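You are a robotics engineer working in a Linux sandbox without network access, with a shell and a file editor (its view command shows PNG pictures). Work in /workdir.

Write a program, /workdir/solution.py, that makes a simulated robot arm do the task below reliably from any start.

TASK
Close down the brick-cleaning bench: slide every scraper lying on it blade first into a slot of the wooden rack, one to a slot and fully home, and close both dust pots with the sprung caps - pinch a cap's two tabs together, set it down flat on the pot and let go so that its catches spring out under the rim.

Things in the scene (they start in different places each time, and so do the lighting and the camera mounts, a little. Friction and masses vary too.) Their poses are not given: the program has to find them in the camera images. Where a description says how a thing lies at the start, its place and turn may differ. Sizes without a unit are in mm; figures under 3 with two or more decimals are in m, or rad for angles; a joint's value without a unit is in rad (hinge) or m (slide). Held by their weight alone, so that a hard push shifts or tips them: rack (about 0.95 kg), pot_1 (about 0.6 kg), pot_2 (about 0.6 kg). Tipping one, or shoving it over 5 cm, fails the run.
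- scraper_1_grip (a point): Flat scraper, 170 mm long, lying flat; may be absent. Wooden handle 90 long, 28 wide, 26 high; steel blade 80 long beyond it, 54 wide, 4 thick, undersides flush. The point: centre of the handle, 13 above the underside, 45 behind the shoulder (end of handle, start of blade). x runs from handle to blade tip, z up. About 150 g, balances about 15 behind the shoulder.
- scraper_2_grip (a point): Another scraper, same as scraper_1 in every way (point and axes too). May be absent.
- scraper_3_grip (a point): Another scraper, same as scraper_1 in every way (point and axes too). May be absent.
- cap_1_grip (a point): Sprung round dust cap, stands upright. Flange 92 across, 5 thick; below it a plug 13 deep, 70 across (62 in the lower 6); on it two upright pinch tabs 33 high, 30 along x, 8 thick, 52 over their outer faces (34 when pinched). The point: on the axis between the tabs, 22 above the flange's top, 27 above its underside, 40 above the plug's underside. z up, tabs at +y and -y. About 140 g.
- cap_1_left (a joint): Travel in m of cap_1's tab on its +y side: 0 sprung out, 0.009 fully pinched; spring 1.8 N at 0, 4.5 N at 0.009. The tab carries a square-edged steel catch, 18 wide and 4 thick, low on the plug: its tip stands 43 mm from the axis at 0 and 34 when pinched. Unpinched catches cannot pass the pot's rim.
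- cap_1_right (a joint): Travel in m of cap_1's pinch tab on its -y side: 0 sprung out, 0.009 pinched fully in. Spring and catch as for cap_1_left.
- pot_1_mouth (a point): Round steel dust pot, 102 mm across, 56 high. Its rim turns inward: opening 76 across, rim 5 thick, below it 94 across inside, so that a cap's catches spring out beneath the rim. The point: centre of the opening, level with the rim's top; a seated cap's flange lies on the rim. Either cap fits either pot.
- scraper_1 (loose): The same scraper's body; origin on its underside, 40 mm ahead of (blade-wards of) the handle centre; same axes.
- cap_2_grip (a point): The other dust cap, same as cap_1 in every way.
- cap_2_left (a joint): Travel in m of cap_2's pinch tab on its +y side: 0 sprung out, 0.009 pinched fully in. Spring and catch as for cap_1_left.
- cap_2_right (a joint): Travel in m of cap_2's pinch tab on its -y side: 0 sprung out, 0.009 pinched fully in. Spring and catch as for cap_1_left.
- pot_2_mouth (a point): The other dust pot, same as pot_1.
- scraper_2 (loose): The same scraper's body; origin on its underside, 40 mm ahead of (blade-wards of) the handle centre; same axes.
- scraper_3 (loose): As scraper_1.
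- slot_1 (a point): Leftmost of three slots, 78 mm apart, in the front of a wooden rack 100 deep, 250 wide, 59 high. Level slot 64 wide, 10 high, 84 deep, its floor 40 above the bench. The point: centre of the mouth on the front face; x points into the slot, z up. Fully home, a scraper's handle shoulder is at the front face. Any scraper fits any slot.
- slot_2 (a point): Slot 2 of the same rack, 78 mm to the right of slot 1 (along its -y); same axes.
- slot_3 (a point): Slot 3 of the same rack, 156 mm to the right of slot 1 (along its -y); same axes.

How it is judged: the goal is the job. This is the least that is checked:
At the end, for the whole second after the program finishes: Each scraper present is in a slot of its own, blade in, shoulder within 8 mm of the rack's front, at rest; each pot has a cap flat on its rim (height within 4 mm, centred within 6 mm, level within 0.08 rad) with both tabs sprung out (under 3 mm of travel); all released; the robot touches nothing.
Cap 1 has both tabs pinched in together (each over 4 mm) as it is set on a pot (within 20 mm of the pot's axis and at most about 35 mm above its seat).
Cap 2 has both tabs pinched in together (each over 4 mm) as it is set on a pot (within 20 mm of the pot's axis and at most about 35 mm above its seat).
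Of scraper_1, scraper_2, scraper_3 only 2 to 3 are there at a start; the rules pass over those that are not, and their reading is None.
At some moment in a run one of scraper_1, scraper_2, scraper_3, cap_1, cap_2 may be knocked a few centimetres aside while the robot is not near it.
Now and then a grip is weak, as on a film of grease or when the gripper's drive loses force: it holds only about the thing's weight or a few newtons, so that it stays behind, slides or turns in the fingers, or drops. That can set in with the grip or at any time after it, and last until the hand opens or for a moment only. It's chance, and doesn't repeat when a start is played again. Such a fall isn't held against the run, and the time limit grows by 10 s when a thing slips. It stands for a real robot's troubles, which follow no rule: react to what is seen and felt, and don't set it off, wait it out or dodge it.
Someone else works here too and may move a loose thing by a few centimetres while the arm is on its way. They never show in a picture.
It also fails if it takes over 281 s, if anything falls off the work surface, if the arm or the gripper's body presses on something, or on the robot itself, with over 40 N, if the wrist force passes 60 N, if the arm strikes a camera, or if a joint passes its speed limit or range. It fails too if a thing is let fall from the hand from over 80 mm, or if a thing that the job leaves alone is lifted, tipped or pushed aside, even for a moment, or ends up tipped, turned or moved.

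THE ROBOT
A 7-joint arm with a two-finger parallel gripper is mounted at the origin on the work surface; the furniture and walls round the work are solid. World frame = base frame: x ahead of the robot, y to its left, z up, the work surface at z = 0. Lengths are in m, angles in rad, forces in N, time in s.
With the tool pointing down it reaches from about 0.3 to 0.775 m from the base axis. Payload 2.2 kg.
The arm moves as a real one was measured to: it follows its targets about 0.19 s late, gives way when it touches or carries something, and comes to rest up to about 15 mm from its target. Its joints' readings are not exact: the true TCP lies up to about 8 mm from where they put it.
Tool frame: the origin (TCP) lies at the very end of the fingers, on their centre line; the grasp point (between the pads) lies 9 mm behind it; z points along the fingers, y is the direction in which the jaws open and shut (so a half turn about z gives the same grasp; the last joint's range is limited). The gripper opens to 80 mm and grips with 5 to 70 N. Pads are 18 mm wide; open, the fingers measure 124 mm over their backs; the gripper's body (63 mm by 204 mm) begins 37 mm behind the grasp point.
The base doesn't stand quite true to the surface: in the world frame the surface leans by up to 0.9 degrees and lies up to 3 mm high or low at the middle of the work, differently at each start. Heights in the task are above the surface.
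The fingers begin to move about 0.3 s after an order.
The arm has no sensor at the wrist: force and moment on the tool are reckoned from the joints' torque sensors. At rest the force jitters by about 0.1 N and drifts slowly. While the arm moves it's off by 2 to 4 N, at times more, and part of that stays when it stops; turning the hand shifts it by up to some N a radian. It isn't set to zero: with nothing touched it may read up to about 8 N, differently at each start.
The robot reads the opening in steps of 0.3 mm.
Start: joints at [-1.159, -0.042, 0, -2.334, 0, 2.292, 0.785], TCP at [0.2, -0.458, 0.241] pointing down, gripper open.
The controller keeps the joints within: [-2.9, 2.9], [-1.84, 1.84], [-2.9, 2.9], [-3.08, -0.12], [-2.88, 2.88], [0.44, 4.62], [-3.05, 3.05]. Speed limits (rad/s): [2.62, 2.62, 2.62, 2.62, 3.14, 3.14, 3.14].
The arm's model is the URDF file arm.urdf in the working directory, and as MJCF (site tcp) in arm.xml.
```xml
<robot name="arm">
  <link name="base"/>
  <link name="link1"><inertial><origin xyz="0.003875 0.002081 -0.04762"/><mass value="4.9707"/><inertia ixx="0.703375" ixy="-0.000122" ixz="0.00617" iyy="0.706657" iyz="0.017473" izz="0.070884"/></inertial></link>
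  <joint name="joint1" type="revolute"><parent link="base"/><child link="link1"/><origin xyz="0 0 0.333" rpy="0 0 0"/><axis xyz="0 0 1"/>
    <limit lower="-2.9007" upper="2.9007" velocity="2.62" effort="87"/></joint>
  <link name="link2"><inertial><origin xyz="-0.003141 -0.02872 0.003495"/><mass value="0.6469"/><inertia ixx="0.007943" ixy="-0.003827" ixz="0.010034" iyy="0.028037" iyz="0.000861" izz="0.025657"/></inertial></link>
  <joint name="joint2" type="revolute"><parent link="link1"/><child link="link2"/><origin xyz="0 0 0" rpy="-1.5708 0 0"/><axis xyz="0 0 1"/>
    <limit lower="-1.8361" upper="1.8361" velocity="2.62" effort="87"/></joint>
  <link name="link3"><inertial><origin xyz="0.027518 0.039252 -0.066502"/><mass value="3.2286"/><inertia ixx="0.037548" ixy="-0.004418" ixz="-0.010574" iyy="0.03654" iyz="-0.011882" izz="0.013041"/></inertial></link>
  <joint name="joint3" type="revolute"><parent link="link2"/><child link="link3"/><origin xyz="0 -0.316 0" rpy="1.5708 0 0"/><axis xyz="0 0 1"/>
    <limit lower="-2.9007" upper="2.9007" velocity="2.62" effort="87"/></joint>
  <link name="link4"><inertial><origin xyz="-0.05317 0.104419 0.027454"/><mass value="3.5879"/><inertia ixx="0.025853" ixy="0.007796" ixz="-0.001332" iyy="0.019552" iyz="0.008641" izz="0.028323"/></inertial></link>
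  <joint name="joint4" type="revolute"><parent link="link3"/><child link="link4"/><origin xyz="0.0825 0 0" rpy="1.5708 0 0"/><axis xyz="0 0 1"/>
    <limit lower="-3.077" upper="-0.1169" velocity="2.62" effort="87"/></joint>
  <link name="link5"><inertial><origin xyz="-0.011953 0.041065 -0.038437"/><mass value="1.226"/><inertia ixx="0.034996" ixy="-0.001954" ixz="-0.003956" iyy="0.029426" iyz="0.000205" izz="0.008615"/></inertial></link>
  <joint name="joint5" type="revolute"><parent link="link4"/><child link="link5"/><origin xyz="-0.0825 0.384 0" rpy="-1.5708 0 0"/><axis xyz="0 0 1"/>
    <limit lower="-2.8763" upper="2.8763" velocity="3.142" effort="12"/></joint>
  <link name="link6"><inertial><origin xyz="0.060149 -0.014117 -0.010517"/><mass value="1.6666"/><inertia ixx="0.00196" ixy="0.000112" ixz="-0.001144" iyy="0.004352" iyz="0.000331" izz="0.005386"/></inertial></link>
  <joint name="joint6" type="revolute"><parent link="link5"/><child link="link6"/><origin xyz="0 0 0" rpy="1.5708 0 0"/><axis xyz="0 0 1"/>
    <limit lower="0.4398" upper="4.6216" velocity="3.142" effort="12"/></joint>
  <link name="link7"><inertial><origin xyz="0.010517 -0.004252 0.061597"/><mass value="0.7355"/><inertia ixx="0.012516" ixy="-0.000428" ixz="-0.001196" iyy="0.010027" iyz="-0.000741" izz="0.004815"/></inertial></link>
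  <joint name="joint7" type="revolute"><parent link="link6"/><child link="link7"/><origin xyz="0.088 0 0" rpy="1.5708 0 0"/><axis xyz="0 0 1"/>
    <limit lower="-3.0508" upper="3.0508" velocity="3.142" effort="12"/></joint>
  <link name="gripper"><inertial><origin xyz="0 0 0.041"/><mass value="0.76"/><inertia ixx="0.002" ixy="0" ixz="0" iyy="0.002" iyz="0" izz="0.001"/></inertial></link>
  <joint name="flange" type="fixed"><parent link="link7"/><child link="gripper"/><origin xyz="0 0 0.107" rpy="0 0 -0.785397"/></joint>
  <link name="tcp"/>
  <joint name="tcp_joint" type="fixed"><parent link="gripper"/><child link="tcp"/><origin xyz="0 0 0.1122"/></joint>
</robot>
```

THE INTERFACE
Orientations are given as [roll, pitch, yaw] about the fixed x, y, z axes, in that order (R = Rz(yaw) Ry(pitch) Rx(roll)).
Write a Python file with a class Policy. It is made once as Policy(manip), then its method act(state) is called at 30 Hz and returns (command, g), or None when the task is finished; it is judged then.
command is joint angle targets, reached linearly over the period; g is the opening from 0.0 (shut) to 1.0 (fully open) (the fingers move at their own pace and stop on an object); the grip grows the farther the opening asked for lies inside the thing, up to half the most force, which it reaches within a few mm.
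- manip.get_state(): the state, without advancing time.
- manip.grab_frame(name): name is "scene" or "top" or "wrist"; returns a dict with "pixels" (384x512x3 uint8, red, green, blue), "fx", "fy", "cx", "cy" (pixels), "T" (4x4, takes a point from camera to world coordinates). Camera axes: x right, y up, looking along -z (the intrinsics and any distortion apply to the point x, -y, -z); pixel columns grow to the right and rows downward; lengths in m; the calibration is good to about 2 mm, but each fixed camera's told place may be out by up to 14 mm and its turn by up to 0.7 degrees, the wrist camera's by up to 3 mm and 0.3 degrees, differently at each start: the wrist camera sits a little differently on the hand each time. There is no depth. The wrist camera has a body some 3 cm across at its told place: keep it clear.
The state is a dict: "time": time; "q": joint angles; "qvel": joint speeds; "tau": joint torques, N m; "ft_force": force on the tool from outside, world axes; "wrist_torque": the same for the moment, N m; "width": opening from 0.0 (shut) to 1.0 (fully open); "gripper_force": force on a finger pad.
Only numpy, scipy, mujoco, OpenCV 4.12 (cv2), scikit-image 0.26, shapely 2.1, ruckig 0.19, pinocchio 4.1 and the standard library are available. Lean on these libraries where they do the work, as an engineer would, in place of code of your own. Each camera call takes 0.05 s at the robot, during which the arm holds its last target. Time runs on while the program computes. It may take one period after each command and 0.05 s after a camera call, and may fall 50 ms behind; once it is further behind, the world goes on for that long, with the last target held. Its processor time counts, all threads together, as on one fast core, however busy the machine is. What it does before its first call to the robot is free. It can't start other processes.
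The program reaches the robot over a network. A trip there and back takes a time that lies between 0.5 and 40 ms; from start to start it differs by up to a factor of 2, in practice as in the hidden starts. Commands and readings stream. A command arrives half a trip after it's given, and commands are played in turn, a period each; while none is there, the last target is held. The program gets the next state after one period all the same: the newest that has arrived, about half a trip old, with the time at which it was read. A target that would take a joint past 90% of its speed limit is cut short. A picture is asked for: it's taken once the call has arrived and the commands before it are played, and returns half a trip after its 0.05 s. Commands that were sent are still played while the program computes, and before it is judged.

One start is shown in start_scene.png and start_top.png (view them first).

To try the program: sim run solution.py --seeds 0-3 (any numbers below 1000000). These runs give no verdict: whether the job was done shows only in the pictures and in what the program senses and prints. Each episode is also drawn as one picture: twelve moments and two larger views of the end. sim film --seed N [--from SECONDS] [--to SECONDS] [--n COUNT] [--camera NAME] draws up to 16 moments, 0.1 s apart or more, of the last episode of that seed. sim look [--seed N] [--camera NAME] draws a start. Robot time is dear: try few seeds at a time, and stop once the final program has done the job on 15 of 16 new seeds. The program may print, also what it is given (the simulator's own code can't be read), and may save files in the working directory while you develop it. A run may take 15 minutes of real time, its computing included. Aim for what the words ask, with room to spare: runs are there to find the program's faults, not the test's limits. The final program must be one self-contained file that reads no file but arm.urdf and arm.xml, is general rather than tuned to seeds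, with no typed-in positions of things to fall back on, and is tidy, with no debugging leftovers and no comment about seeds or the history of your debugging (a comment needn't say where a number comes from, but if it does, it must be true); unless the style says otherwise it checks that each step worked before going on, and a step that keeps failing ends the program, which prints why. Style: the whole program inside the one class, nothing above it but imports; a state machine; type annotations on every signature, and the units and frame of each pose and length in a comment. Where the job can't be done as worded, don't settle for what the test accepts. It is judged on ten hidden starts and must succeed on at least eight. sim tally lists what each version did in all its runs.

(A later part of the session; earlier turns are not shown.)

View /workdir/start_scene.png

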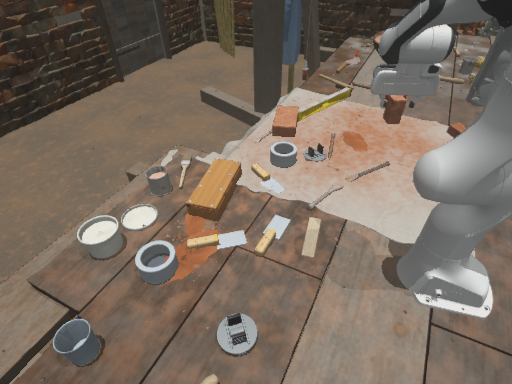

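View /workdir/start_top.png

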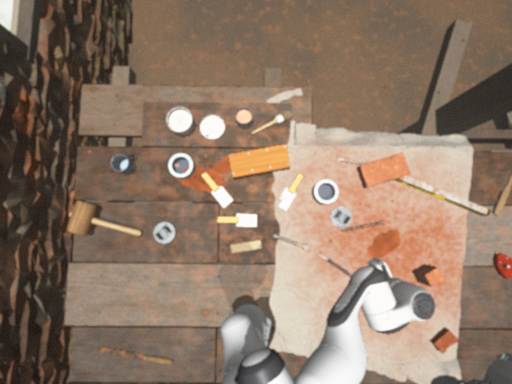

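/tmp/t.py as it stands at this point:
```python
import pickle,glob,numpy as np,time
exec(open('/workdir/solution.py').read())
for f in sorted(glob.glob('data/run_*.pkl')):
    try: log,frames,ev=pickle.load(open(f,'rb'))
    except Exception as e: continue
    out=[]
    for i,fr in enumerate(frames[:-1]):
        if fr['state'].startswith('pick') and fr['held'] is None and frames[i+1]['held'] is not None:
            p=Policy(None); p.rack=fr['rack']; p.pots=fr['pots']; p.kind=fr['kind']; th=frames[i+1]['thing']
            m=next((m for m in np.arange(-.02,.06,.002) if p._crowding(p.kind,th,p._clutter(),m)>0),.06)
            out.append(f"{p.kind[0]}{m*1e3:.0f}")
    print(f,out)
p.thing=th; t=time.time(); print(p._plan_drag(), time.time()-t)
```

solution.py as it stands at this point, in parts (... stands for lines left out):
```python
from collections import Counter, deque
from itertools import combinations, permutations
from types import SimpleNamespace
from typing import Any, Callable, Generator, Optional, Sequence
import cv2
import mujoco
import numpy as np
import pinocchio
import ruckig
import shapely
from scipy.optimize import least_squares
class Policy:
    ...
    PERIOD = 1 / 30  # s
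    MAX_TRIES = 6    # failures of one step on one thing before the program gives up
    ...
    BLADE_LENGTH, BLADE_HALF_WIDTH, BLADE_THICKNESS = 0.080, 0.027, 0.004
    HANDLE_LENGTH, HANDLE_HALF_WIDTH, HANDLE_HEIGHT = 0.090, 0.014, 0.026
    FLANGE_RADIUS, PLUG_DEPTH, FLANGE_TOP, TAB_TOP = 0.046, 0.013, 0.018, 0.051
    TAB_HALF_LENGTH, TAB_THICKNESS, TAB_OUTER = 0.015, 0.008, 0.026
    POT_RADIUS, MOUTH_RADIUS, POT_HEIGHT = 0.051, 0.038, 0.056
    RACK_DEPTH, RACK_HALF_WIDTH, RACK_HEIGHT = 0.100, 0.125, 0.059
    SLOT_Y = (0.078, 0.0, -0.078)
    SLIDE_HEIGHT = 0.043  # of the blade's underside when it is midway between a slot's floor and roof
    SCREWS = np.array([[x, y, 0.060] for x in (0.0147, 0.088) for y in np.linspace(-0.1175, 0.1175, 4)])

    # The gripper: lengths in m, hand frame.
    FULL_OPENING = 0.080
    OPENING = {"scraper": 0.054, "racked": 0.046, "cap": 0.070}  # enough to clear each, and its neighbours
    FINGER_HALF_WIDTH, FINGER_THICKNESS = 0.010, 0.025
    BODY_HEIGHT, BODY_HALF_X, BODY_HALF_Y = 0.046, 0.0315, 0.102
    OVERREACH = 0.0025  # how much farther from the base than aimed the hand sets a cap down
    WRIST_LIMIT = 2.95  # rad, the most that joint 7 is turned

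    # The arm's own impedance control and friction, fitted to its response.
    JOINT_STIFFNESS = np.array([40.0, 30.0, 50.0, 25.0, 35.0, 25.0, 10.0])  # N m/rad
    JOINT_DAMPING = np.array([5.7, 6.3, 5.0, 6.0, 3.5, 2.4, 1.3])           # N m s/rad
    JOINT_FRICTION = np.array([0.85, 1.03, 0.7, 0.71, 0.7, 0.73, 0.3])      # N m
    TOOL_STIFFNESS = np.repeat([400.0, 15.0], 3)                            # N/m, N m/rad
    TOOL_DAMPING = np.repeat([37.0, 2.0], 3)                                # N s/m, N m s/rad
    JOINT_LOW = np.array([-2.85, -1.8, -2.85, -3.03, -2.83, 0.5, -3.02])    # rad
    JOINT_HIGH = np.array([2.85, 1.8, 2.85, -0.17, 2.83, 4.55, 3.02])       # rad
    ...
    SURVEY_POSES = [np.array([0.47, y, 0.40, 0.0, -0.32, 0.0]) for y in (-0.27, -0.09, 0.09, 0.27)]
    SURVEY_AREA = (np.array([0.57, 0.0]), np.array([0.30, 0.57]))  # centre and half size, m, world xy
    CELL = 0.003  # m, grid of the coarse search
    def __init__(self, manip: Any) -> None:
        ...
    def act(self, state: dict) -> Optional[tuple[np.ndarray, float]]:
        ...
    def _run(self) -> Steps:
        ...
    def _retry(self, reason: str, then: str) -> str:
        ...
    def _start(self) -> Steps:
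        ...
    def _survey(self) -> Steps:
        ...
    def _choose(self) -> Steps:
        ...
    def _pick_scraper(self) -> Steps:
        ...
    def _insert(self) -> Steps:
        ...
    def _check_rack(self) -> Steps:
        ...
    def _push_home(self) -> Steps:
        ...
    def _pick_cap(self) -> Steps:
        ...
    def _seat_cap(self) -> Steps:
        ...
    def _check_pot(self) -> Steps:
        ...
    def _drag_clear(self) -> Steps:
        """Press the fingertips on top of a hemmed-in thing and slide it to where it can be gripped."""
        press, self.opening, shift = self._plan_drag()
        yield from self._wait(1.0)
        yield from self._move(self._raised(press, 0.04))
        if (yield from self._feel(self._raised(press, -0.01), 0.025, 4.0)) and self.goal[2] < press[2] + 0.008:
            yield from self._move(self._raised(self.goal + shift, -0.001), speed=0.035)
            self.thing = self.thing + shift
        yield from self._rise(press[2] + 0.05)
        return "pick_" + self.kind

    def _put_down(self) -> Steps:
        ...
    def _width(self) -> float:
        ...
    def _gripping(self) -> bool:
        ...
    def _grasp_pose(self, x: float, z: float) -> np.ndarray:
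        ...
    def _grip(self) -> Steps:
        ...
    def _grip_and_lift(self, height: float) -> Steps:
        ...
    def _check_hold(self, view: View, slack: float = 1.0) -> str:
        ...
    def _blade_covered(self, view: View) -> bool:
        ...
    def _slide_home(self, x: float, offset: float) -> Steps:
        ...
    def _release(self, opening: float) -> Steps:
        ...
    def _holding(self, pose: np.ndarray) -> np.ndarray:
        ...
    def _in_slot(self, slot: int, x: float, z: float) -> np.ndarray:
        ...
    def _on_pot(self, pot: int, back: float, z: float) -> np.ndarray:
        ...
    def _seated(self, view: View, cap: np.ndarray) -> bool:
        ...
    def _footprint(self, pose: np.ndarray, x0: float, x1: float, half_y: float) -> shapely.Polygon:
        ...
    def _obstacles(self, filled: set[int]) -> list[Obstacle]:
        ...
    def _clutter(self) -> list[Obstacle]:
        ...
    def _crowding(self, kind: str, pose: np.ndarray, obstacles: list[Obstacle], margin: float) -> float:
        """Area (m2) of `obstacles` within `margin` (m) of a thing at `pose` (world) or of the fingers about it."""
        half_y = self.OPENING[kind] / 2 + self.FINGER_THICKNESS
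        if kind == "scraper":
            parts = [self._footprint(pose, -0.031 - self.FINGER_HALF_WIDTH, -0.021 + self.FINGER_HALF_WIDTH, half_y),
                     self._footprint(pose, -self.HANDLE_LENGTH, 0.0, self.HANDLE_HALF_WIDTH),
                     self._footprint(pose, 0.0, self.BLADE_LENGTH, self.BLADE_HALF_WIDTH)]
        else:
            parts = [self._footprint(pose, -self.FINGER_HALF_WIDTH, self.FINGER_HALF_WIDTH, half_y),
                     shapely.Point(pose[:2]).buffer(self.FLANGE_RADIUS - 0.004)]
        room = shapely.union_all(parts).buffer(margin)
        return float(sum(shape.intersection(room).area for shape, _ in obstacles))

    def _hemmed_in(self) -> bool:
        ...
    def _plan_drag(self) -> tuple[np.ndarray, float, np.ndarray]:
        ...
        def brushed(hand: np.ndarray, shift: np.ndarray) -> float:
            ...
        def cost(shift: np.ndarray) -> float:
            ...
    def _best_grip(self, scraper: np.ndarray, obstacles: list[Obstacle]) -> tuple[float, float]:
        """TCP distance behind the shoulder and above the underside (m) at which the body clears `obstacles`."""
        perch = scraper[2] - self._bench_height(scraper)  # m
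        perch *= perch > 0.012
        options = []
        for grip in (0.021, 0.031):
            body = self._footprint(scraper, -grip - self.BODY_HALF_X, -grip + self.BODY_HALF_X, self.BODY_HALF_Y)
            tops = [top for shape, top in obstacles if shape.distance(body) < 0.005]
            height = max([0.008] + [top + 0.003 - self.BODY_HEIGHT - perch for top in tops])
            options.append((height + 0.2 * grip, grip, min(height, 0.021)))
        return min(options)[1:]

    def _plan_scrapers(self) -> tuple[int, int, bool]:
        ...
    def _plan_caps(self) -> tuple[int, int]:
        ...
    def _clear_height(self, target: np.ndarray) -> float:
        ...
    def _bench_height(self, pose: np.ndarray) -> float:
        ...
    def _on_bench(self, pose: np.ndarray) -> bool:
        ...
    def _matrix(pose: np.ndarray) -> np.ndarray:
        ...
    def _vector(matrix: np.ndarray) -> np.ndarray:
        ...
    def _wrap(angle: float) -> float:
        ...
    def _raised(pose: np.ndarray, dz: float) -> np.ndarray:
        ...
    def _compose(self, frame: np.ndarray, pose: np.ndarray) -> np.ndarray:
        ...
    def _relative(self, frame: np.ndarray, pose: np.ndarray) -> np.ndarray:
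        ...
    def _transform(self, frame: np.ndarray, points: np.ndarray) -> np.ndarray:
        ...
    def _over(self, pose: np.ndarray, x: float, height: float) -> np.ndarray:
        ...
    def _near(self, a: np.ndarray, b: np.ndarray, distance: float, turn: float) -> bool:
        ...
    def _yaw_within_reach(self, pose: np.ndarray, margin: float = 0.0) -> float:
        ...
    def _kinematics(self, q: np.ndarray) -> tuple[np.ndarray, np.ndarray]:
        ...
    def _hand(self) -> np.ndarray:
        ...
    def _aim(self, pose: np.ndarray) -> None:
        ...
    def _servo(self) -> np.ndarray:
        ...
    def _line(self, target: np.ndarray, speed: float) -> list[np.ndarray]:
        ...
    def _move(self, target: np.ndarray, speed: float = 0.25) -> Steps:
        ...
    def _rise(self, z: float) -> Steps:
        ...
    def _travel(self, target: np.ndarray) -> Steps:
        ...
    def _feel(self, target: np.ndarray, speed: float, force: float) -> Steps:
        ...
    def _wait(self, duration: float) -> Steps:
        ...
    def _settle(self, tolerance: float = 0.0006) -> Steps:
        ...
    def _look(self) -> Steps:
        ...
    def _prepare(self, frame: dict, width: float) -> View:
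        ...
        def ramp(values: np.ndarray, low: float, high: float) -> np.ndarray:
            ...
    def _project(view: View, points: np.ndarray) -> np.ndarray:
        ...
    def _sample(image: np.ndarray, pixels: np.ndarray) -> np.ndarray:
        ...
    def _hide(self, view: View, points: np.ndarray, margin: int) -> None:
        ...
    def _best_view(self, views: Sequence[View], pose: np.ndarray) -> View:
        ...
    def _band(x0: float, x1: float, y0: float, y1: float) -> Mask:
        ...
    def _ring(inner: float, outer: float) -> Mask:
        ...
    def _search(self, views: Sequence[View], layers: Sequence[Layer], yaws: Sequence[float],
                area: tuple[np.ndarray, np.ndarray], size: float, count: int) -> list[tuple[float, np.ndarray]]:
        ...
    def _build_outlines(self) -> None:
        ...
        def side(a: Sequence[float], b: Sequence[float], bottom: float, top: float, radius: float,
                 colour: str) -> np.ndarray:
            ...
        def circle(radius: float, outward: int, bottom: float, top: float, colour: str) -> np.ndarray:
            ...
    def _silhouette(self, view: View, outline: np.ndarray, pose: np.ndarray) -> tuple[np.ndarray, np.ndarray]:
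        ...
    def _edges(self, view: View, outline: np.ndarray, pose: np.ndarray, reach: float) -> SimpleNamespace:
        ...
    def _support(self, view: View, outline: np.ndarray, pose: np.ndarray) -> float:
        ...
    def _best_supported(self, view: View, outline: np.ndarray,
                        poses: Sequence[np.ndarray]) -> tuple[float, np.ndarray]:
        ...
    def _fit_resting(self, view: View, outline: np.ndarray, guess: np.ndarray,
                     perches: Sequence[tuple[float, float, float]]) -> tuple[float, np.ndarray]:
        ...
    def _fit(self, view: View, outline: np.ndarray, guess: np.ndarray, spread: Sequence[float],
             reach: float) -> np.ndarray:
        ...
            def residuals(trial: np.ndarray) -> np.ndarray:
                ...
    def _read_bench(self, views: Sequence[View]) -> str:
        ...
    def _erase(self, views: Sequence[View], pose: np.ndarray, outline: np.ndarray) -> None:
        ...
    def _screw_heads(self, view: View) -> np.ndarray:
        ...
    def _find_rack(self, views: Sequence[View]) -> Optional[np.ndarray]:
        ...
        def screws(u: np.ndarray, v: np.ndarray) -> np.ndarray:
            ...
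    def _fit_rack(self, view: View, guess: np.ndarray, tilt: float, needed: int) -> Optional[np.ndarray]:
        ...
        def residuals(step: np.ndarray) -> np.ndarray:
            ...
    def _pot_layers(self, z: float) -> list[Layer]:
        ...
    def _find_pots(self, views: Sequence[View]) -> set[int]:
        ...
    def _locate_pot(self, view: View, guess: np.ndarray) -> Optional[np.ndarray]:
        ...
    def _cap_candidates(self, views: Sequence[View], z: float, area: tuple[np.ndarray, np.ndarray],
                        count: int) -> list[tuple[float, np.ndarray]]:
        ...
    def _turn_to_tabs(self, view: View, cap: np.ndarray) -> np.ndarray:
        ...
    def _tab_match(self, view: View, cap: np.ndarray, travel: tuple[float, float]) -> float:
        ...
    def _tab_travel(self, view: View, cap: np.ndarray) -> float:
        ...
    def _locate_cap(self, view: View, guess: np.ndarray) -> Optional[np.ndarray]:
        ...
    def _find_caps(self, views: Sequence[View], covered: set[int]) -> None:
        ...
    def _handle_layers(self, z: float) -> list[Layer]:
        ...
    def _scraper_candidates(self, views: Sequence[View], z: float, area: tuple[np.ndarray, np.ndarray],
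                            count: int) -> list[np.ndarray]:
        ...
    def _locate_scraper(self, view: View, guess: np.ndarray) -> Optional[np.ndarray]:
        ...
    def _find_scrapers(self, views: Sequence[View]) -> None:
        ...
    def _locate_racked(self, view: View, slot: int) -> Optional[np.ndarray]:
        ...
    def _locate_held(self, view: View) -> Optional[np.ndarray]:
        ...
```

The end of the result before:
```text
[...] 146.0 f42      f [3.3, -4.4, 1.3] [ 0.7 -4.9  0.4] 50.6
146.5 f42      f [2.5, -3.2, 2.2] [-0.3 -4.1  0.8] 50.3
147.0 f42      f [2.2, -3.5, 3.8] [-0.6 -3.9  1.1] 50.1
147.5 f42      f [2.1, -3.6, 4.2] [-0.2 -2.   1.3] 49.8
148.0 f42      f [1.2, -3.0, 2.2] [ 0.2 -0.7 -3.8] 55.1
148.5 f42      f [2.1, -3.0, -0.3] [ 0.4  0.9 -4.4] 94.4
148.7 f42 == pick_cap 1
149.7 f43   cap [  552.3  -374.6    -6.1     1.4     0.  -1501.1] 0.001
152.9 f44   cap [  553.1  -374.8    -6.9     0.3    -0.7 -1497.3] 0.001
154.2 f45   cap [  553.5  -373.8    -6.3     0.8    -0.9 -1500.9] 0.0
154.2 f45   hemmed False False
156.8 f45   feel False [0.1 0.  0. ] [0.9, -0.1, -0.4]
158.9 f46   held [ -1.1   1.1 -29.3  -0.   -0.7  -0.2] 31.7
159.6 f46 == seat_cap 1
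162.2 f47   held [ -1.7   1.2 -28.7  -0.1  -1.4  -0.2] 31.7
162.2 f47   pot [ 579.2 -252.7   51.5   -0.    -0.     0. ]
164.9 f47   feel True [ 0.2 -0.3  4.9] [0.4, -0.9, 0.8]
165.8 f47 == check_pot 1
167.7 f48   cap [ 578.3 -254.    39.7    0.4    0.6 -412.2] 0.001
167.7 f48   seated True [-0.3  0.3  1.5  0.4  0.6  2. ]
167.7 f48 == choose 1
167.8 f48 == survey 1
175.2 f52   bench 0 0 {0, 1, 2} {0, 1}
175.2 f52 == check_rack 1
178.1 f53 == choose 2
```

```bash
cd /workdir && cat > /tmp/e.py <<'EOF'
exec(open('dev/ed.py').read())
rep('''        if (yield from self._feel(self._raised(press, -0.01), 0.025, 4.0)) and self.goal[2] < press[2] + 0.008:
            yield from self._move(self._raised(self.goal + shift, -0.001), speed=0.035)
''','''        if (yield from self._feel(self._raised(press, -0.01), 0.025, 4.0)) and self.goal[2] < press[2] + 0.01:
            yield from self._move(self._raised(self.goal, -0.003), speed=0.02)  # the arm's give sets the pressure
            yield from self._wait(0.4)
            yield from self._move(self.goal + shift, speed=0.04)
            yield from self._wait(0.2)
''')
EOF
python /tmp/e.py
python - <<'EOF'
s=open('/workdir/dev/inj2.txt').read()
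s=s.replace("        r = yield from super()._choose()\n","        s.scraper_count=0\n        if s.nscr or len(s.closed)==2: s.scrapers=[]\n        elif s.scrapers: s.scrapers=s.scrapers[:0]\n        if len(s.closed)==2: return 'done'\n        s.k=0\n        r = yield from super()._choose()\n")
s=s.replace("        if r: s.sab=False\n        return r or s.sab","        if r or s.k>=2: s.sab=False\n        s.k+=1\n        return r or s.sab")
s=s.replace("        if s.sab:\n            s.sab=False\n","        if s.sab:\n")
s+="    MAX_TRIES=8\n"
open('/workdir/dev/inj3.txt','w').write(s)
EOF
cat solution.py dev/wrap.txt dev/inj3.txt > dev/dbg.py; touch /tmp/mark; sim run dev/dbg.py --seeds 102-103; for f in $(find data -name 'run_*.txt' -newer /tmp/mark); do echo $f; grep -v "rack \[\|racked\|covered" $f; done
```

```text
seed 102: ran (96.47 s, 2.96 s of it while the program computed)
  peaks (forces smoothed over 0.04 s; joint_speed as a share of its limit): {'wrist_N': 15.86, 'joint_speed': 0.47}; upsets: ['scraper_1 was moved 26 mm at 10.3 s', 'scraper_3 knocked at 10.8 s']
  printed:
    data/run_27063_986.pkl
    Recovering at 12 s: the cap is hemmed in.
    Recovering at 22 s: the cap is hemmed in.
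    Recovering at 33 s: the cap is hemmed in.
    Recovering at 62 s: the cap is hemmed in.
    Recovering at 72 s: the cap is hemmed in.
    Done: 0 scrapers racked and 2 pots closed.
seed 103: ran (94.07 s, 3.52 s of it while the program computed)
  peaks (forces smoothed over 0.04 s; joint_speed as a share of its limit): {'wrist_N': 17.96, 'joint_speed': 0.44}; upsets: ['cap_1 knocked at 23.4 s', 'rack was moved 18 mm at 50.1 s']
  printed:
    data/run_27063_913.pkl
    Recovering at 13 s: the cap is hemmed in.
    Recovering at 23 s: the cap is hemmed in.
    Recovering at 33 s: the cap is hemmed in.
    Recovering at 61 s: the cap is hemmed in.
    Recovering at 71 s: the cap is hemmed in.
    Done: 0 scrapers racked and 2 pots closed.
seed 102 drawn, picture: /workdir/pics/film_36_102.png
seed 103 drawn, picture: /workdir/pics/film_36_103.png
2 run
data/run_27063_986.txt
0.0 f-1 == start 0
0.2 f0 == survey 0
7.6 f4   bench 3 2 set() set()
7.6 f4 == choose 0
8.8 f4 == pick_cap 0
11.3 f5   cap [ 534.6  370.7   -0.2   -2.    -0.7 1728.5] 0.0
12.4 f6   cap [ 533.6  371.1    0.6   -1.8   -0.9 1731.9] 0.0
12.4 f6   hemmed False True
12.4 f6 RETRY the cap is hemmed in
12.4 f6 == drag_clear 0
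12.4 f6   drag [ 533.6  371.1    0.6   -1.8   -0.9 1731.9] [ 32.8 -21.6   0.    0.    0.    0. ]
12.9 f6      f [2.0, -2.8, -0.2] [0.7 0.4 0.1] 84.8
13.4 f6      f [2.0, -2.4, -0.2] [0.2 0.  0.1] 84.8
13.9 f6      f [2.4, -1.6, -0.2] [0.5 0.9 0.3] 91.6
14.4 f6      f [2.8, -2.5, 0.0] [-0.7 -0.1  3. ] 86.3
14.9 f6      f [2.5, -3.1, 0.1] [-1.4 -0.7  2.7] 73.9
15.4 f6      f [2.9, -2.6, 0.5] [-0.6 -0.3  2.6] 61.4
15.7 f6   feel True [ 0.5  0.4 16.2] [-0.1, 0.2, 1.8]
15.9 f6      f [2.9, -2.5, 1.5] [1.  0.5 0.8] 57.1
16.4 f6      f [3.3, -2.3, 3.8] [0.9 0.4 3.1] 54.6
16.9 f6      f [2.6, -3.1, 7.2] [1.  0.5 2.8] 54.6
17.4 f6      f [0.3, -1.0, 8.0] [-4.2  4.3  2.7] 54.6
17.9 f6      f [-0.8, -1.1, 10.2] [-3.4  3.3  2.6] 54.6
18.4 f6      f [-2.1, -0.7, 12.8] [-1.   1.6  2.5] 54.6
18.9 f6      f [-0.5, 0.3, 8.2] [-0.1  0.8 -7.9] 65.2
19.4 f6      f [3.4, -2.1, 0.7] [  1.   -2.6 -13.4] 101.5
19.5 f6 == pick_cap 0
20.8 f7   cap [ 567.4  350.3   -0.6   -1.7   -1.  1664.3] 0.001
22.0 f8   cap [ 566.3  350.7    0.5   -1.8   -0.9 1677.4] 0.0
22.0 f8   hemmed False True
22.0 f8 RETRY the cap is hemmed in
22.0 f8 == drag_clear 0
22.0 f8   drag [ 566.3  350.7    0.5   -1.8   -0.9 1677.4] [-15.5 -66.    0.    0.    0.    0. ]
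22.5 f8      f [3.5, -1.7, -0.2] [0.5 0.1 0. ] 84.4
23.0 f8      f [3.5, -1.5, -0.1] [ 0.4  0.2 -0. ] 84.4
23.5 f8      f [3.2, -2.3, -0.3] [0.5 1.6 0.5] 91.5
24.0 f8      f [3.2, -2.6, -0.4] [-0.1  0.2  1.9] 89.2
24.5 f8      f [2.7, -2.4, 1.5] [-1.5 -0.7  2.6] 77.2
25.0 f8      f [2.9, -2.3, 0.7] [-0.8 -0.4  2.5] 64.7
25.4 f8   feel True [ 0.5  0.3 16.2] [-1.8, 1.4, 1.1]
25.5 f8      f [1.4, -2.3, 3.1] [0.8 0.3 0.2] 57.5
26.0 f8      f [2.1, -1.7, 2.7] [0.8 0.4 3. ] 54.6
26.5 f8      f [1.8, -2.6, 5.6] [0.9 0.4 2.9] 54.5
27.0 f8      f [1.2, 0.5, 8.4] [2.4 5.8 2.6] 54.5
27.5 f8      f [2.6, 1.0, 8.5] [1.9 6.  2.3] 54.5
28.0 f8      f [2.7, 1.6, 9.6] [1.5 4.9 2. ] 54.5
28.5 f8      f [2.9, 0.3, 11.4] [2.1 2.8 1.6] 54.5
29.0 f8      f [3.6, -0.5, 12.5] [1.2 0.3 1.5] 54.5
29.5 f8      f [3.5, -2.3, -1.1] [ -2.4  -1.5 -21.8] 79.3
30.0 f8 == pick_cap 0
31.2 f9   cap [ 549.7  284.6   -2.2   -1.3   -0.7 1600.3] 0.001
32.6 f10   cap [ 548.7  285.3   -1.    -1.2   -1.1 1607.3] 0.0
32.6 f10   hemmed True True
32.6 f10 RETRY the cap is hemmed in
32.6 f10 == drag_clear 0
32.6 f10   drag [ 548.7  285.3   -1.    -1.2   -1.1 1607.3] [-24.7  24.7   0.    0.    0.    0. ]
33.3 f10      f [1.7, -2.8, -1.0] [0.3 0.2 0.3] 82.8
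33.8 f10      f [1.7, -3.0, -1.1] [0.3 0.2 0.3] 82.8
34.3 f10      f [2.4, -3.3, -1.2] [ 1.9 -0.1 -0.7] 90.0
34.8 f10      f [3.1, -2.3, -1.1] [-0.1 -0.5  1.6] 87.0
35.3 f10      f [3.0, -2.4, 0.2] [-1.3 -1.2  2.8] 74.8
35.8 f10      f [3.4, -2.0, 1.3] [-0.3 -0.6  2.6] 62.3
36.1 f10   feel True [ 0.6  0.2 16.7] [-1.1, -0.4, 2.8]
36.3 f10      f [2.5, -2.0, 1.8] [0.9 0.5 0.4] 56.4
36.8 f10      f [3.1, -2.2, 3.7] [0.9 0.5 3. ] 53.6
37.3 f10      f [2.3, -2.8, 6.9] [1.  0.6 2.8] 53.6
37.8 f10      f [4.4, -4.1, 8.9] [ 6.3 -4.   2.6] 53.6
38.3 f10      f [4.9, -4.9, 9.9] [ 4.6 -2.5  2.7] 53.6
38.8 f10      f [4.5, -5.4, 13.1] [ 1.9 -0.   2.6] 53.6
39.3 f10      f [5.2, -3.8, 4.7] [  0.3   0.6 -10.8] 67.4
39.8 f10      f [3.3, -1.0, 0.2] [ -3.9   0.3 -11.3] 100.0
39.8 f10 == pick_cap 0
41.1 f11   cap [ 522.   309.7   -1.4   -2.1   -0.7 1637.7] 0.001
42.3 f12   cap [ 521.2  310.3   -0.2   -1.9   -1.  1641.8] 0.0
42.3 f12   hemmed False False
44.8 f12   feel False [0.  0.2 0.1] [-0.1, -0.4, -0.4]
46.9 f13   held [ -0.1   0.8 -29.5  -0.1  -0.9   0.3] 31.7
47.6 f13 == seat_cap 0
50.3 f14   held [  0.2   0.6 -30.   -0.1  -1.3   0.3] 31.7
50.3 f14   pot [653.3 289.1  57.6   0.   -0.   -0. ]
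54.5 f14   feel False [0.8 0.3 3.5] [-0.5, -0.4, 2.6]
55.4 f14 == check_pot 0
57.2 f15   cap [654.2 286.5  45.6  -0.2   0.8 409.9] 0.001
57.2 f15   seated True [-0.5 -1.   1.5 -0.2  0.8 -4.2]
57.2 f15 == choose 0
57.4 f15 == pick_cap 1
60.5 f16   cap [ 541.3 -419.4   -6.8   -1.5   -0.2  921.8] 0.0
61.7 f17   cap [ 541.5 -418.2   -6.3   -1.2   -0.4  925.6] 0.0
61.7 f17   hemmed False True
61.7 f17 RETRY the cap is hemmed in
61.7 f17 == drag_clear 1
61.7 f17   drag [ 541.5 -418.2   -6.3   -1.2   -0.4  925.6] [14.6 63.5  0.   0.   0.   0. ]
62.3 f17      f [3.2, -3.1, -0.6] [-0.1 -0.3 -0. ] 78.2
62.8 f17      f [3.1, -3.2, -0.3] [-0.  -0.2 -0. ] 78.2
63.3 f17      f [2.7, -2.4, 0.3] [ 2.  -0.1  0.3] 84.7
63.8 f17      f [3.1, -3.2, 0.2] [-0.3 -0.1  3.1] 80.3
64.3 f17      f [2.0, -3.5, 0.1] [-1.6  0.9  2.5] 67.8
64.8 f17      f [2.5, -3.1, 0.1] [-0.6  0.3  2.5] 55.3
65.1 f17   feel True [ 0.4 -0.4 16.3] [0.8, 0.4, 0.1]
65.3 f17      f [2.7, -2.1, -0.4] [ 0.7 -0.6  0.6] 50.5
65.8 f17      f [3.0, -2.4, 2.6] [ 0.6 -0.5  3. ] 47.9
66.3 f17      f [2.2, -1.8, 5.6] [ 0.7 -0.5  2.8] 47.9
66.8 f17      f [1.0, -5.3, 8.4] [ 0.6 -7.5  2.7] 47.9
67.3 f17      f [2.1, -5.7, 8.6] [ 0.5 -5.6  2.7] 47.9
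67.8 f17      f [2.3, -5.5, 11.5] [-0.1 -5.   2.8] 47.9
68.3 f17      f [1.7, -6.6, 12.9] [ 0.7 -2.1  2.8] 47.9
68.8 f17      f [1.0, -6.6, 14.5] [ 1.  -1.4  2.3] 48.3
69.3 f17      f [2.4, -2.2, -1.7] [ -2.3   5.  -27.3] 88.7
69.6 f17 == pick_cap 1
70.6 f18   cap [ 556.2 -353.4   -6.3   -1.7   -0.4  960.5] 0.0
71.9 f19   cap [ 556.1 -352.4   -5.8   -1.1   -0.6  966.6] 0.0
71.9 f19   hemmed False True
71.9 f19 RETRY the cap is hemmed in
71.9 f19 == drag_clear 1
71.9 f19   drag [ 556.1 -352.4   -5.8   -1.1   -0.6  966.6] [-0.5 -2.1  0.   0.   0.   0. ]
72.5 f19      f [1.9, -2.3, 0.6] [ 0.5 -0.1 -0.2] 78.7
73.0 f19      f [2.1, -2.3, 0.4] [ 0.4 -0.1 -0.2] 78.7
73.5 f19      f [2.5, -2.4, 0.4] [ 1.1 -0.5  0.8] 85.2
74.0 f19      f [3.4, -2.9, 0.4] [-0.9  0.6  2.8] 79.1
74.5 f19      f [2.5, -0.9, 1.4] [-1.   0.7  2.8] 66.6
75.0 f19      f [2.6, -1.5, 1.7] [-0.4  0.2  2.6] 54.1
75.2 f19   feel True [ 0.6 -0.3 16.2] [-0.3, -0.8, 0.1]
75.5 f19      f [2.2, -2.2, 0.3] [ 0.8 -0.5  1. ] 50.5
76.0 f19      f [2.5, -2.4, 3.7] [ 0.7 -0.5  3. ] 48.2
76.5 f19      f [1.3, -2.0, 7.0] [ 0.8 -0.4  2.8] 48.2
77.0 f19      f [1.6, -0.2, 8.9] [1.6 0.6 2.8] 48.2
77.5 f19      f [3.4, -1.9, -0.6] [  0.7  -0.5 -14.1] 65.6
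78.0 f19      f [3.0, -2.3, 0.4] [-1.8 -0.4 -7. ] 95.2
78.0 f19 == pick_cap 1
79.0 f20   cap [ 557.  -356.    -6.2   -1.2   -0.5  944.8] 0.001
80.3 f21   cap [ 556.9 -355.    -5.8   -1.3   -0.7  954.5] 0.0
80.3 f21   hemmed False True
83.0 f21   feel False [-0.  -0.1  0. ] [0.4, -0.1, 1.0]
85.0 f22   held [  0.7   0.9 -29.8  -0.1  -1.3  -0. ] 31.7
85.8 f22 == seat_cap 1
88.7 f23   held [ -0.    0.8 -29.7  -0.1  -1.9  -0. ] 31.7
88.7 f23   pot [ 579.1 -252.7   51.7   -0.    -0.     0. ]
92.1 f23   feel False [ 1.  -0.5  3.9] [-1.1, 0.3, 3.8]
93.0 f23 == check_pot 1
94.9 f24   cap [ 577.7 -257.8   40.1   -1.2    1.  -413.9] 0.001
94.9 f24   seated True [ 0.6 -3.1  2.  -1.2  1.   1. ]
94.9 f24 == choose 1
data/run_27063_913.txt
0.0 f-1 == start 0
0.2 f0 == survey 0
7.8 f4   bench 2 2 set() set()
7.8 f4 == choose 0
9.7 f4 == pick_cap 1
11.5 f5   cap [ 569.8  294.3   -1.4    0.6   -1.9 -189.1] 0.0
12.7 f6   cap [ 569.2  294.9   -0.2    0.9   -2.6 -174.7] 0.0
12.7 f6   hemmed False True
12.7 f6 RETRY the cap is hemmed in
12.7 f6 == drag_clear 1
12.7 f6   drag [ 569.2  294.9   -0.2    0.9   -2.6 -174.7] [ 30.5 -55.3   0.    0.    0.    0. ]
13.3 f6      f [0.0, 1.6, 3.4] [ 0.4  0.1 -0.2] 83.6
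13.8 f6      f [0.0, 1.2, 3.6] [ 0.3  0.1 -0. ] 83.6
14.3 f6      f [-0.6, 1.0, 2.1] [0.9 0.9 1. ] 90.8
14.8 f6      f [0.1, 1.4, 3.0] [-1.1 -0.3  2.4] 85.6
15.3 f6      f [-0.8, 0.7, 3.2] [-1.1 -0.4  2.6] 73.1
15.8 f6      f [0.7, 1.0, 3.6] [-0.4 -0.   2.6] 60.6
16.2 f6   feel True [ 0.2  0.2 13.2] [-0.3, 0.4, 1.1]
16.3 f6      f [0.6, 1.2, 4.3] [0.7 0.3 0.2] 53.9
16.8 f6      f [-0.4, 0.4, 7.1] [0.7 0.3 3. ] 51.0
17.3 f6      f [-1.5, -0.3, 10.1] [0.7 0.3 2.9] 51.0
17.8 f6      f [-1.7, 3.7, 12.5] [-2.   5.6  2.8] 51.0
18.3 f6      f [-1.8, 4.2, 12.1] [-1.   5.1  2.8] 51.0
18.8 f6      f [-1.8, 5.3, 15.5] [-1.3  4.8  2.7] 51.0
19.3 f6      f [-2.3, 6.2, 18.2] [-0.2  2.1  2.7] 51.0
19.8 f6      f [-3.3, 7.1, 19.3] [0.1 1.5 2.2] 51.4
20.3 f6      f [-0.2, -0.4, 0.9] [ -1.6  -7.7 -29.8] 93.5
20.6 f6 == pick_cap 1
21.6 f7   cap [ 599.2  238.5   -1.6    0.4   -1.6 -175.7] 0.0
22.9 f8   cap [ 598.7  239.2   -1.3    0.5   -1.9 -194.7] 0.0
22.9 f8   hemmed False True
22.9 f8 RETRY the cap is hemmed in
22.9 f8 == drag_clear 1
22.9 f8   drag [ 598.7  239.2   -1.3    0.5   -1.9 -194.7] [68.  10.9  0.   0.   0.   0. ]
23.5 f8      f [0.1, 1.2, 2.6] [0.4 0.2 0. ] 83.4
24.0 f8      f [-0.2, 1.6, 2.6] [ 0.2  0.2 -0.1] 83.4
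24.5 f8      f [0.1, 1.2, 2.0] [1.1 0.3 0.4] 89.7
25.0 f8      f [0.5, 1.0, 3.3] [-0.9 -0.4  2.8] 83.7
25.5 f8      f [-0.1, 1.7, 3.9] [-1.1 -0.4  2.8] 71.2
26.0 f8      f [-0.1, 2.6, 3.9] [-0.5 -0.1  2.6] 58.7
26.4 f8   feel True [ 0.3  0.3 14.5] [0.1, 0.6, 0.6]
26.5 f8      f [-0.4, 1.1, 5.4] [0.6 0.3 0.5] 53.7
27.0 f8      f [-1.2, 1.1, 7.3] [0.6 0.3 3.1] 51.0
27.5 f8      f [-2.3, 1.0, 10.6] [0.7 0.4 3. ] 51.0
28.0 f8      f [-4.0, 1.4, 12.0] [-5.3  0.3  3. ] 51.0
28.5 f8      f [-4.0, 1.9, 13.7] [-4.7  0.9  3.2] 51.0
29.0 f8      f [-4.3, 0.6, 15.6] [-3.5 -0.6  3.4] 51.0
29.5 f8      f [-5.7, 1.2, 18.3] [-1.5 -1.   3.6] 51.0
30.0 f8      f [-5.9, 0.2, 20.3] [ 0.7 -0.3  3.5] 51.0
30.5 f8      f [-0.4, 1.2, 2.1] [ -0.1  -0.6 -27.2] 83.5
30.9 f8 == pick_cap 1
32.2 f9   cap [ 667.8  248.9   -0.8    0.5   -2.1 -177.9] 0.0
33.5 f10   cap [ 667.2  249.6    0.     1.    -2.8 -166.9] 0.0
33.5 f10   hemmed True True
33.5 f10 RETRY the cap is hemmed in
33.5 f10 == drag_clear 1
33.5 f10   drag [ 667.2  249.6    0.     1.    -2.8 -166.9] [24.7 24.7  0.   0.   0.   0. ]
34.0 f10      f [0.2, 1.6, 4.1] [ 0.2 -0.3 -0.4] 84.2
34.5 f10      f [0.2, 1.3, 4.3] [ 0.3 -0.2 -0.3] 84.2
35.0 f10      f [0.5, 1.4, 3.1] [1.4 1.8 1.4] 91.0
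35.5 f10      f [0.6, 0.9, 2.6] [0.2 0.1 2.2] 88.7
36.0 f10      f [0.6, 1.7, 3.8] [-1.4 -0.5  2.6] 76.7
36.5 f10      f [-0.3, 1.3, 3.3] [-0.7 -0.3  2.5] 64.2
37.0 f10   feel True [ 0.2  0.1 14.3] [0.7, 0.3, 0.8]
37.0 f10      f [0.4, 1.5, 4.1] [0.4 0.1 0.3] 55.1
37.5 f10      f [-0.5, 0.9, 6.2] [0.7 0.3 2.8] 52.4
38.0 f10      f [-1.3, 0.4, 9.2] [0.7 0.2 3. ] 52.1
38.5 f10      f [-2.5, 0.3, 11.9] [-1.6 -2.3  2.9] 52.1
39.0 f10      f [-2.4, -1.0, 11.2] [-2.6 -4.   3. ] 52.1
39.5 f10      f [-2.3, -1.0, 14.5] [ 0.6 -0.5  3.1] 52.1
40.0 f10      f [-2.7, -1.2, 16.5] [ 0.8 -0.3 -0.3] 55.4
40.5 f10      f [-0.4, 1.5, 1.5] [  0.9   1.5 -22.3] 99.5
40.7 f10 == pick_cap 1
42.0 f11   cap [ 692.9  273.5   -0.4    0.4   -2.1 -167.3] 0.0
43.1 f12   cap [ 692.3  274.2    0.7    0.8   -2.7 -149.2] 0.0
43.1 f12   hemmed False False
45.6 f12   feel False [0.1 0.  0.1] [-0.1, -0.2, 1.0]
47.6 f13   held [ -1.1  -0.7 -28.6  -0.   -2.    0.2] 31.7
48.4 f13 == seat_cap 1
50.6 f14   held [ -0.5  -0.9 -29.1  -0.1  -2.4   0.2] 31.7
50.6 f14   pot [650.6 147.6  57.3   0.   -0.   -0. ]
54.0 f14   feel True [-0.  -0.1  3.9] [-0.7, 0.8, 2.8]
54.9 f14 == check_pot 1
56.8 f15   cap [648.9 146.2  44.   -0.3  -0.3 215.1] 0.0
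56.8 f15   seated True [-2.1  0.5 -0.2 -0.3 -0.3 -5.7]
56.8 f15 == choose 1
57.0 f15 == pick_cap 0
59.7 f16   cap [ 530.1 -445.8   -1.9   -1.7   -0.4  610.4] -0.001
60.9 f17   cap [ 530.1 -444.5   -1.1   -1.5   -0.4  607.7] 0.0
60.9 f17   hemmed False True
60.9 f17 RETRY the cap is hemmed in
60.9 f17 == drag_clear 0
60.9 f17   drag [ 530.1 -444.5   -1.1   -1.5   -0.4  607.7] [15.8 41.4  0.   0.   0.   0. ]
61.5 f17      f [-1.1, 1.9, 2.9] [ 0.6 -0.7  0.4] 83.1
62.0 f17      f [-0.8, 1.7, 3.4] [ 0.2 -0.3 -0. ] 83.1
62.5 f17      f [0.5, 2.0, 2.4] [1.6 0.2 0. ] 89.9
63.0 f17      f [-0.5, 2.0, 3.0] [-0.7  0.4  2.9] 84.7
63.5 f17      f [-0.3, 1.6, 3.6] [-1.2  0.8  2.5] 72.2
64.0 f17      f [0.3, 1.4, 2.6] [-0.5  0.3  2.6] 59.7
64.4 f17   feel True [ 0.5 -0.5 13.7] [-1.7, 0.8, 1.5]
64.5 f17      f [-0.8, 1.1, 3.6] [ 0.8 -0.6  0.4] 53.3
65.0 f17      f [-0.2, 1.1, 5.7] [ 0.8 -0.5  3. ] 50.4
65.5 f17      f [-1.0, 1.5, 8.8] [ 0.8 -0.6  2.9] 50.4
66.0 f17      f [-3.1, -0.6, 12.3] [-1.3 -7.   2.6] 50.4
66.5 f17      f [-1.8, -1.6, 12.1] [ 0.2 -5.3  2.6] 50.4
67.0 f17      f [-0.9, -1.0, 14.0] [-0.1 -2.7  2.5] 50.4
67.5 f17      f [-1.4, -2.8, 15.9] [ 0.3 -1.5  2.3] 50.5
68.0 f17      f [-0.9, 1.4, 1.5] [ -1.4   5.7 -28.7] 89.9
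68.4 f17 == pick_cap 0
69.4 f18   cap [ 544.3 -403.    -2.3   -1.7   -0.1  676.3] 0.0
70.7 f19   cap [ 544.8 -401.8   -1.1   -1.3   -0.3  683.4] 0.0
70.7 f19   hemmed False True
70.7 f19 RETRY the cap is hemmed in
70.7 f19 == drag_clear 0
70.7 f19   drag [ 544.8 -401.8   -1.1   -1.3   -0.3  683.4] [-0.3 -0.8  0.   0.   0.   0. ]
71.3 f19      f [-0.1, 0.8, 2.3] [ 0.4 -0.  -0.4] 82.7
71.8 f19      f [-0.4, 0.7, 2.2] [ 0.3 -0.1 -0.1] 82.7
72.3 f19      f [-0.9, 0.6, 2.6] [ 1.2 -0.7  1.1] 89.9
72.8 f19      f [-0.6, 1.0, 3.3] [-1.   0.7  2.9] 83.9
73.3 f19      f [-0.7, 1.1, 4.0] [-0.9  0.6  2.7] 71.4
73.8 f19      f [0.1, 1.2, 4.4] [-0.3  0.2  2.6] 58.9
74.2 f19   feel True [ 0.6 -0.5 13.7] [-1.6, 0.4, 2.4]
74.3 f19      f [-1.9, 2.0, 4.9] [ 0.8 -0.6  0.5] 53.2
74.8 f19      f [-1.6, 1.2, 7.9] [ 0.7 -0.6  3. ] 50.4
75.3 f19      f [-2.3, 1.4, 10.6] [ 0.8 -0.6  2.9] 50.4
75.8 f19      f [-1.9, 3.2, 12.6] [ 1.2 -0.3  2.7] 50.4
76.3 f19      f [-1.1, 1.4, 4.1] [  0.4  -0.1 -17.6] 71.8
76.8 f19 == pick_cap 0
77.8 f20   cap [ 545.4 -404.    -1.9   -2.1   -0.2  680.1] 0.0
79.0 f21   cap [ 545.6 -402.8   -0.9   -1.5   -0.4  682.1] 0.0
79.0 f21   hemmed False True
81.5 f21   feel False [0.  0.  0.1] [0.1, 0.4, -0.6]
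83.5 f22   held [  0.4  -1.2 -30.7  -0.1  -0.4   0.1] 31.4
84.2 f22 == seat_cap 0
86.9 f23   held [ -0.   -1.4 -30.3  -0.1  -0.9   0.1] 31.4
86.9 f23   pot [ 582.2 -304.7   55.8   -0.    -0.     0. ]
89.8 f23   feel True [ 0.5 -0.3  4.4] [-1.3, 0.1, 4.7]
90.7 f23 == check_pot 0
92.6 f24   cap [ 581.7 -305.5   44.3    0.7    0.5 -482.9] 0.001
92.6 f24   seated True [0.2 0.6 2.  0.7 0.5 1.6]
92.6 f24 == choose 0
```

```bash
cd /workdir && cat > /tmp/e.py <<'EOF'
exec(open('dev/ed.py').read())
rep('''    FINGER_HALF_WIDTH, FINGER_THICKNESS''','''    GRIPS = (0.021, 0.031)  # how far behind a scraper's shoulder the TCP may be put
    FINGER_HALF_WIDTH, FINGER_THICKNESS''')
rep("for grip in (0.021, 0.031):","for grip in self.GRIPS:")
rep('''        half_y = self.OPENING[kind] / 2 + self.FINGER_THICKNESS
        if kind == "scraper":
            parts = [self._footprint(pose, -0.031 - self.FINGER_HALF_WIDTH, -0.021 + self.FINGER_HALF_WIDTH, half_y),
''','''        half_x, half_y = self.FINGER_HALF_WIDTH, self.OPENING[kind] / 2 + self.FINGER_THICKNESS
        if kind == "scraper":
            parts = [self._footprint(pose, -max(self.GRIPS) - half_x, -min(self.GRIPS) + half_x, half_y),
''')
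rep('''            parts = [self._footprint(pose, -self.FINGER_HALF_WIDTH, self.FINGER_HALF_WIDTH, half_y),
                     shapely.Point(pose[:2]).buffer(self.FLANGE_RADIUS - 0.004)]
''','''            parts = [self._footprint(pose, -half_x, half_x, half_y),
                     shapely.Point(pose[:2]).buffer(self.FLANGE_RADIUS - 0.004)]  # the flange may touch a wall
''')
EOF
python /tmp/e.py; awk 'length>120{print FILENAME": "FNR}' solution.py; python /tmp/t.py | tail -3; sim run solution.py --seeds 104-107
```

```text
(array([ 0.55691837, -0.35497742,  0.04520026,  0.        ,  0.        ,
        0.95454906]), 0.03, array([-2.0000000e-02,  2.4492936e-18,  0.0000000e+00,  0.0000000e+00,
        0.0000000e+00,  0.0000000e+00])) 0.042842864990234375
seed 104: ran (116.12 s, 8.43 s of it while the program computed)
  peaks (forces smoothed over 0.04 s; joint_speed as a share of its limit): {'wrist_N': 7.61, 'joint_speed': 0.47}; upsets: ['scraper_1 knocked at 29.1 s']
  printed:
    Done: 2 scrapers racked and 2 pots closed.
seed 105: ran (134.91 s, 7.69 s of it while the program computed)
  peaks (forces smoothed over 0.04 s; joint_speed as a share of its limit): {'wrist_N': 7.75, 'joint_speed': 0.43}; upsets: ['scraper_1 was moved 29 mm at 11.3 s', 'scraper_3 knocked at 33.8 s']
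  printed:
    Done: 3 scrapers racked and 2 pots closed.
seed 106: ran (109.62 s, 6.31 s of it while the program computed)
  peaks (forces smoothed over 0.04 s; joint_speed as a share of its limit): {'wrist_N': 7.57, 'joint_speed': 0.6}; upsets: ['scraper_2 knocked at 60.2 s']
  printed:
    Done: 2 scrapers racked and 2 pots closed.
seed 107: ran (111.78 s, 7.02 s of it while the program computed)
  peaks (forces smoothed over 0.04 s; joint_speed as a share of its limit): {'wrist_N': 5.78, 'joint_speed': 0.59}; upsets: ['scraper_3 knocked at 64.4 s']
  printed:
    Done: 2 scrapers racked and 2 pots closed.
seed 104 drawn, picture: /workdir/pics/film_40_104.png
seed 105 drawn, picture: /workdir/pics/film_40_105.png
seed 106 drawn, picture: /workdir/pics/film_40_106.png
seed 107 drawn, picture: /workdir/pics/film_40_107.png
4 run
```

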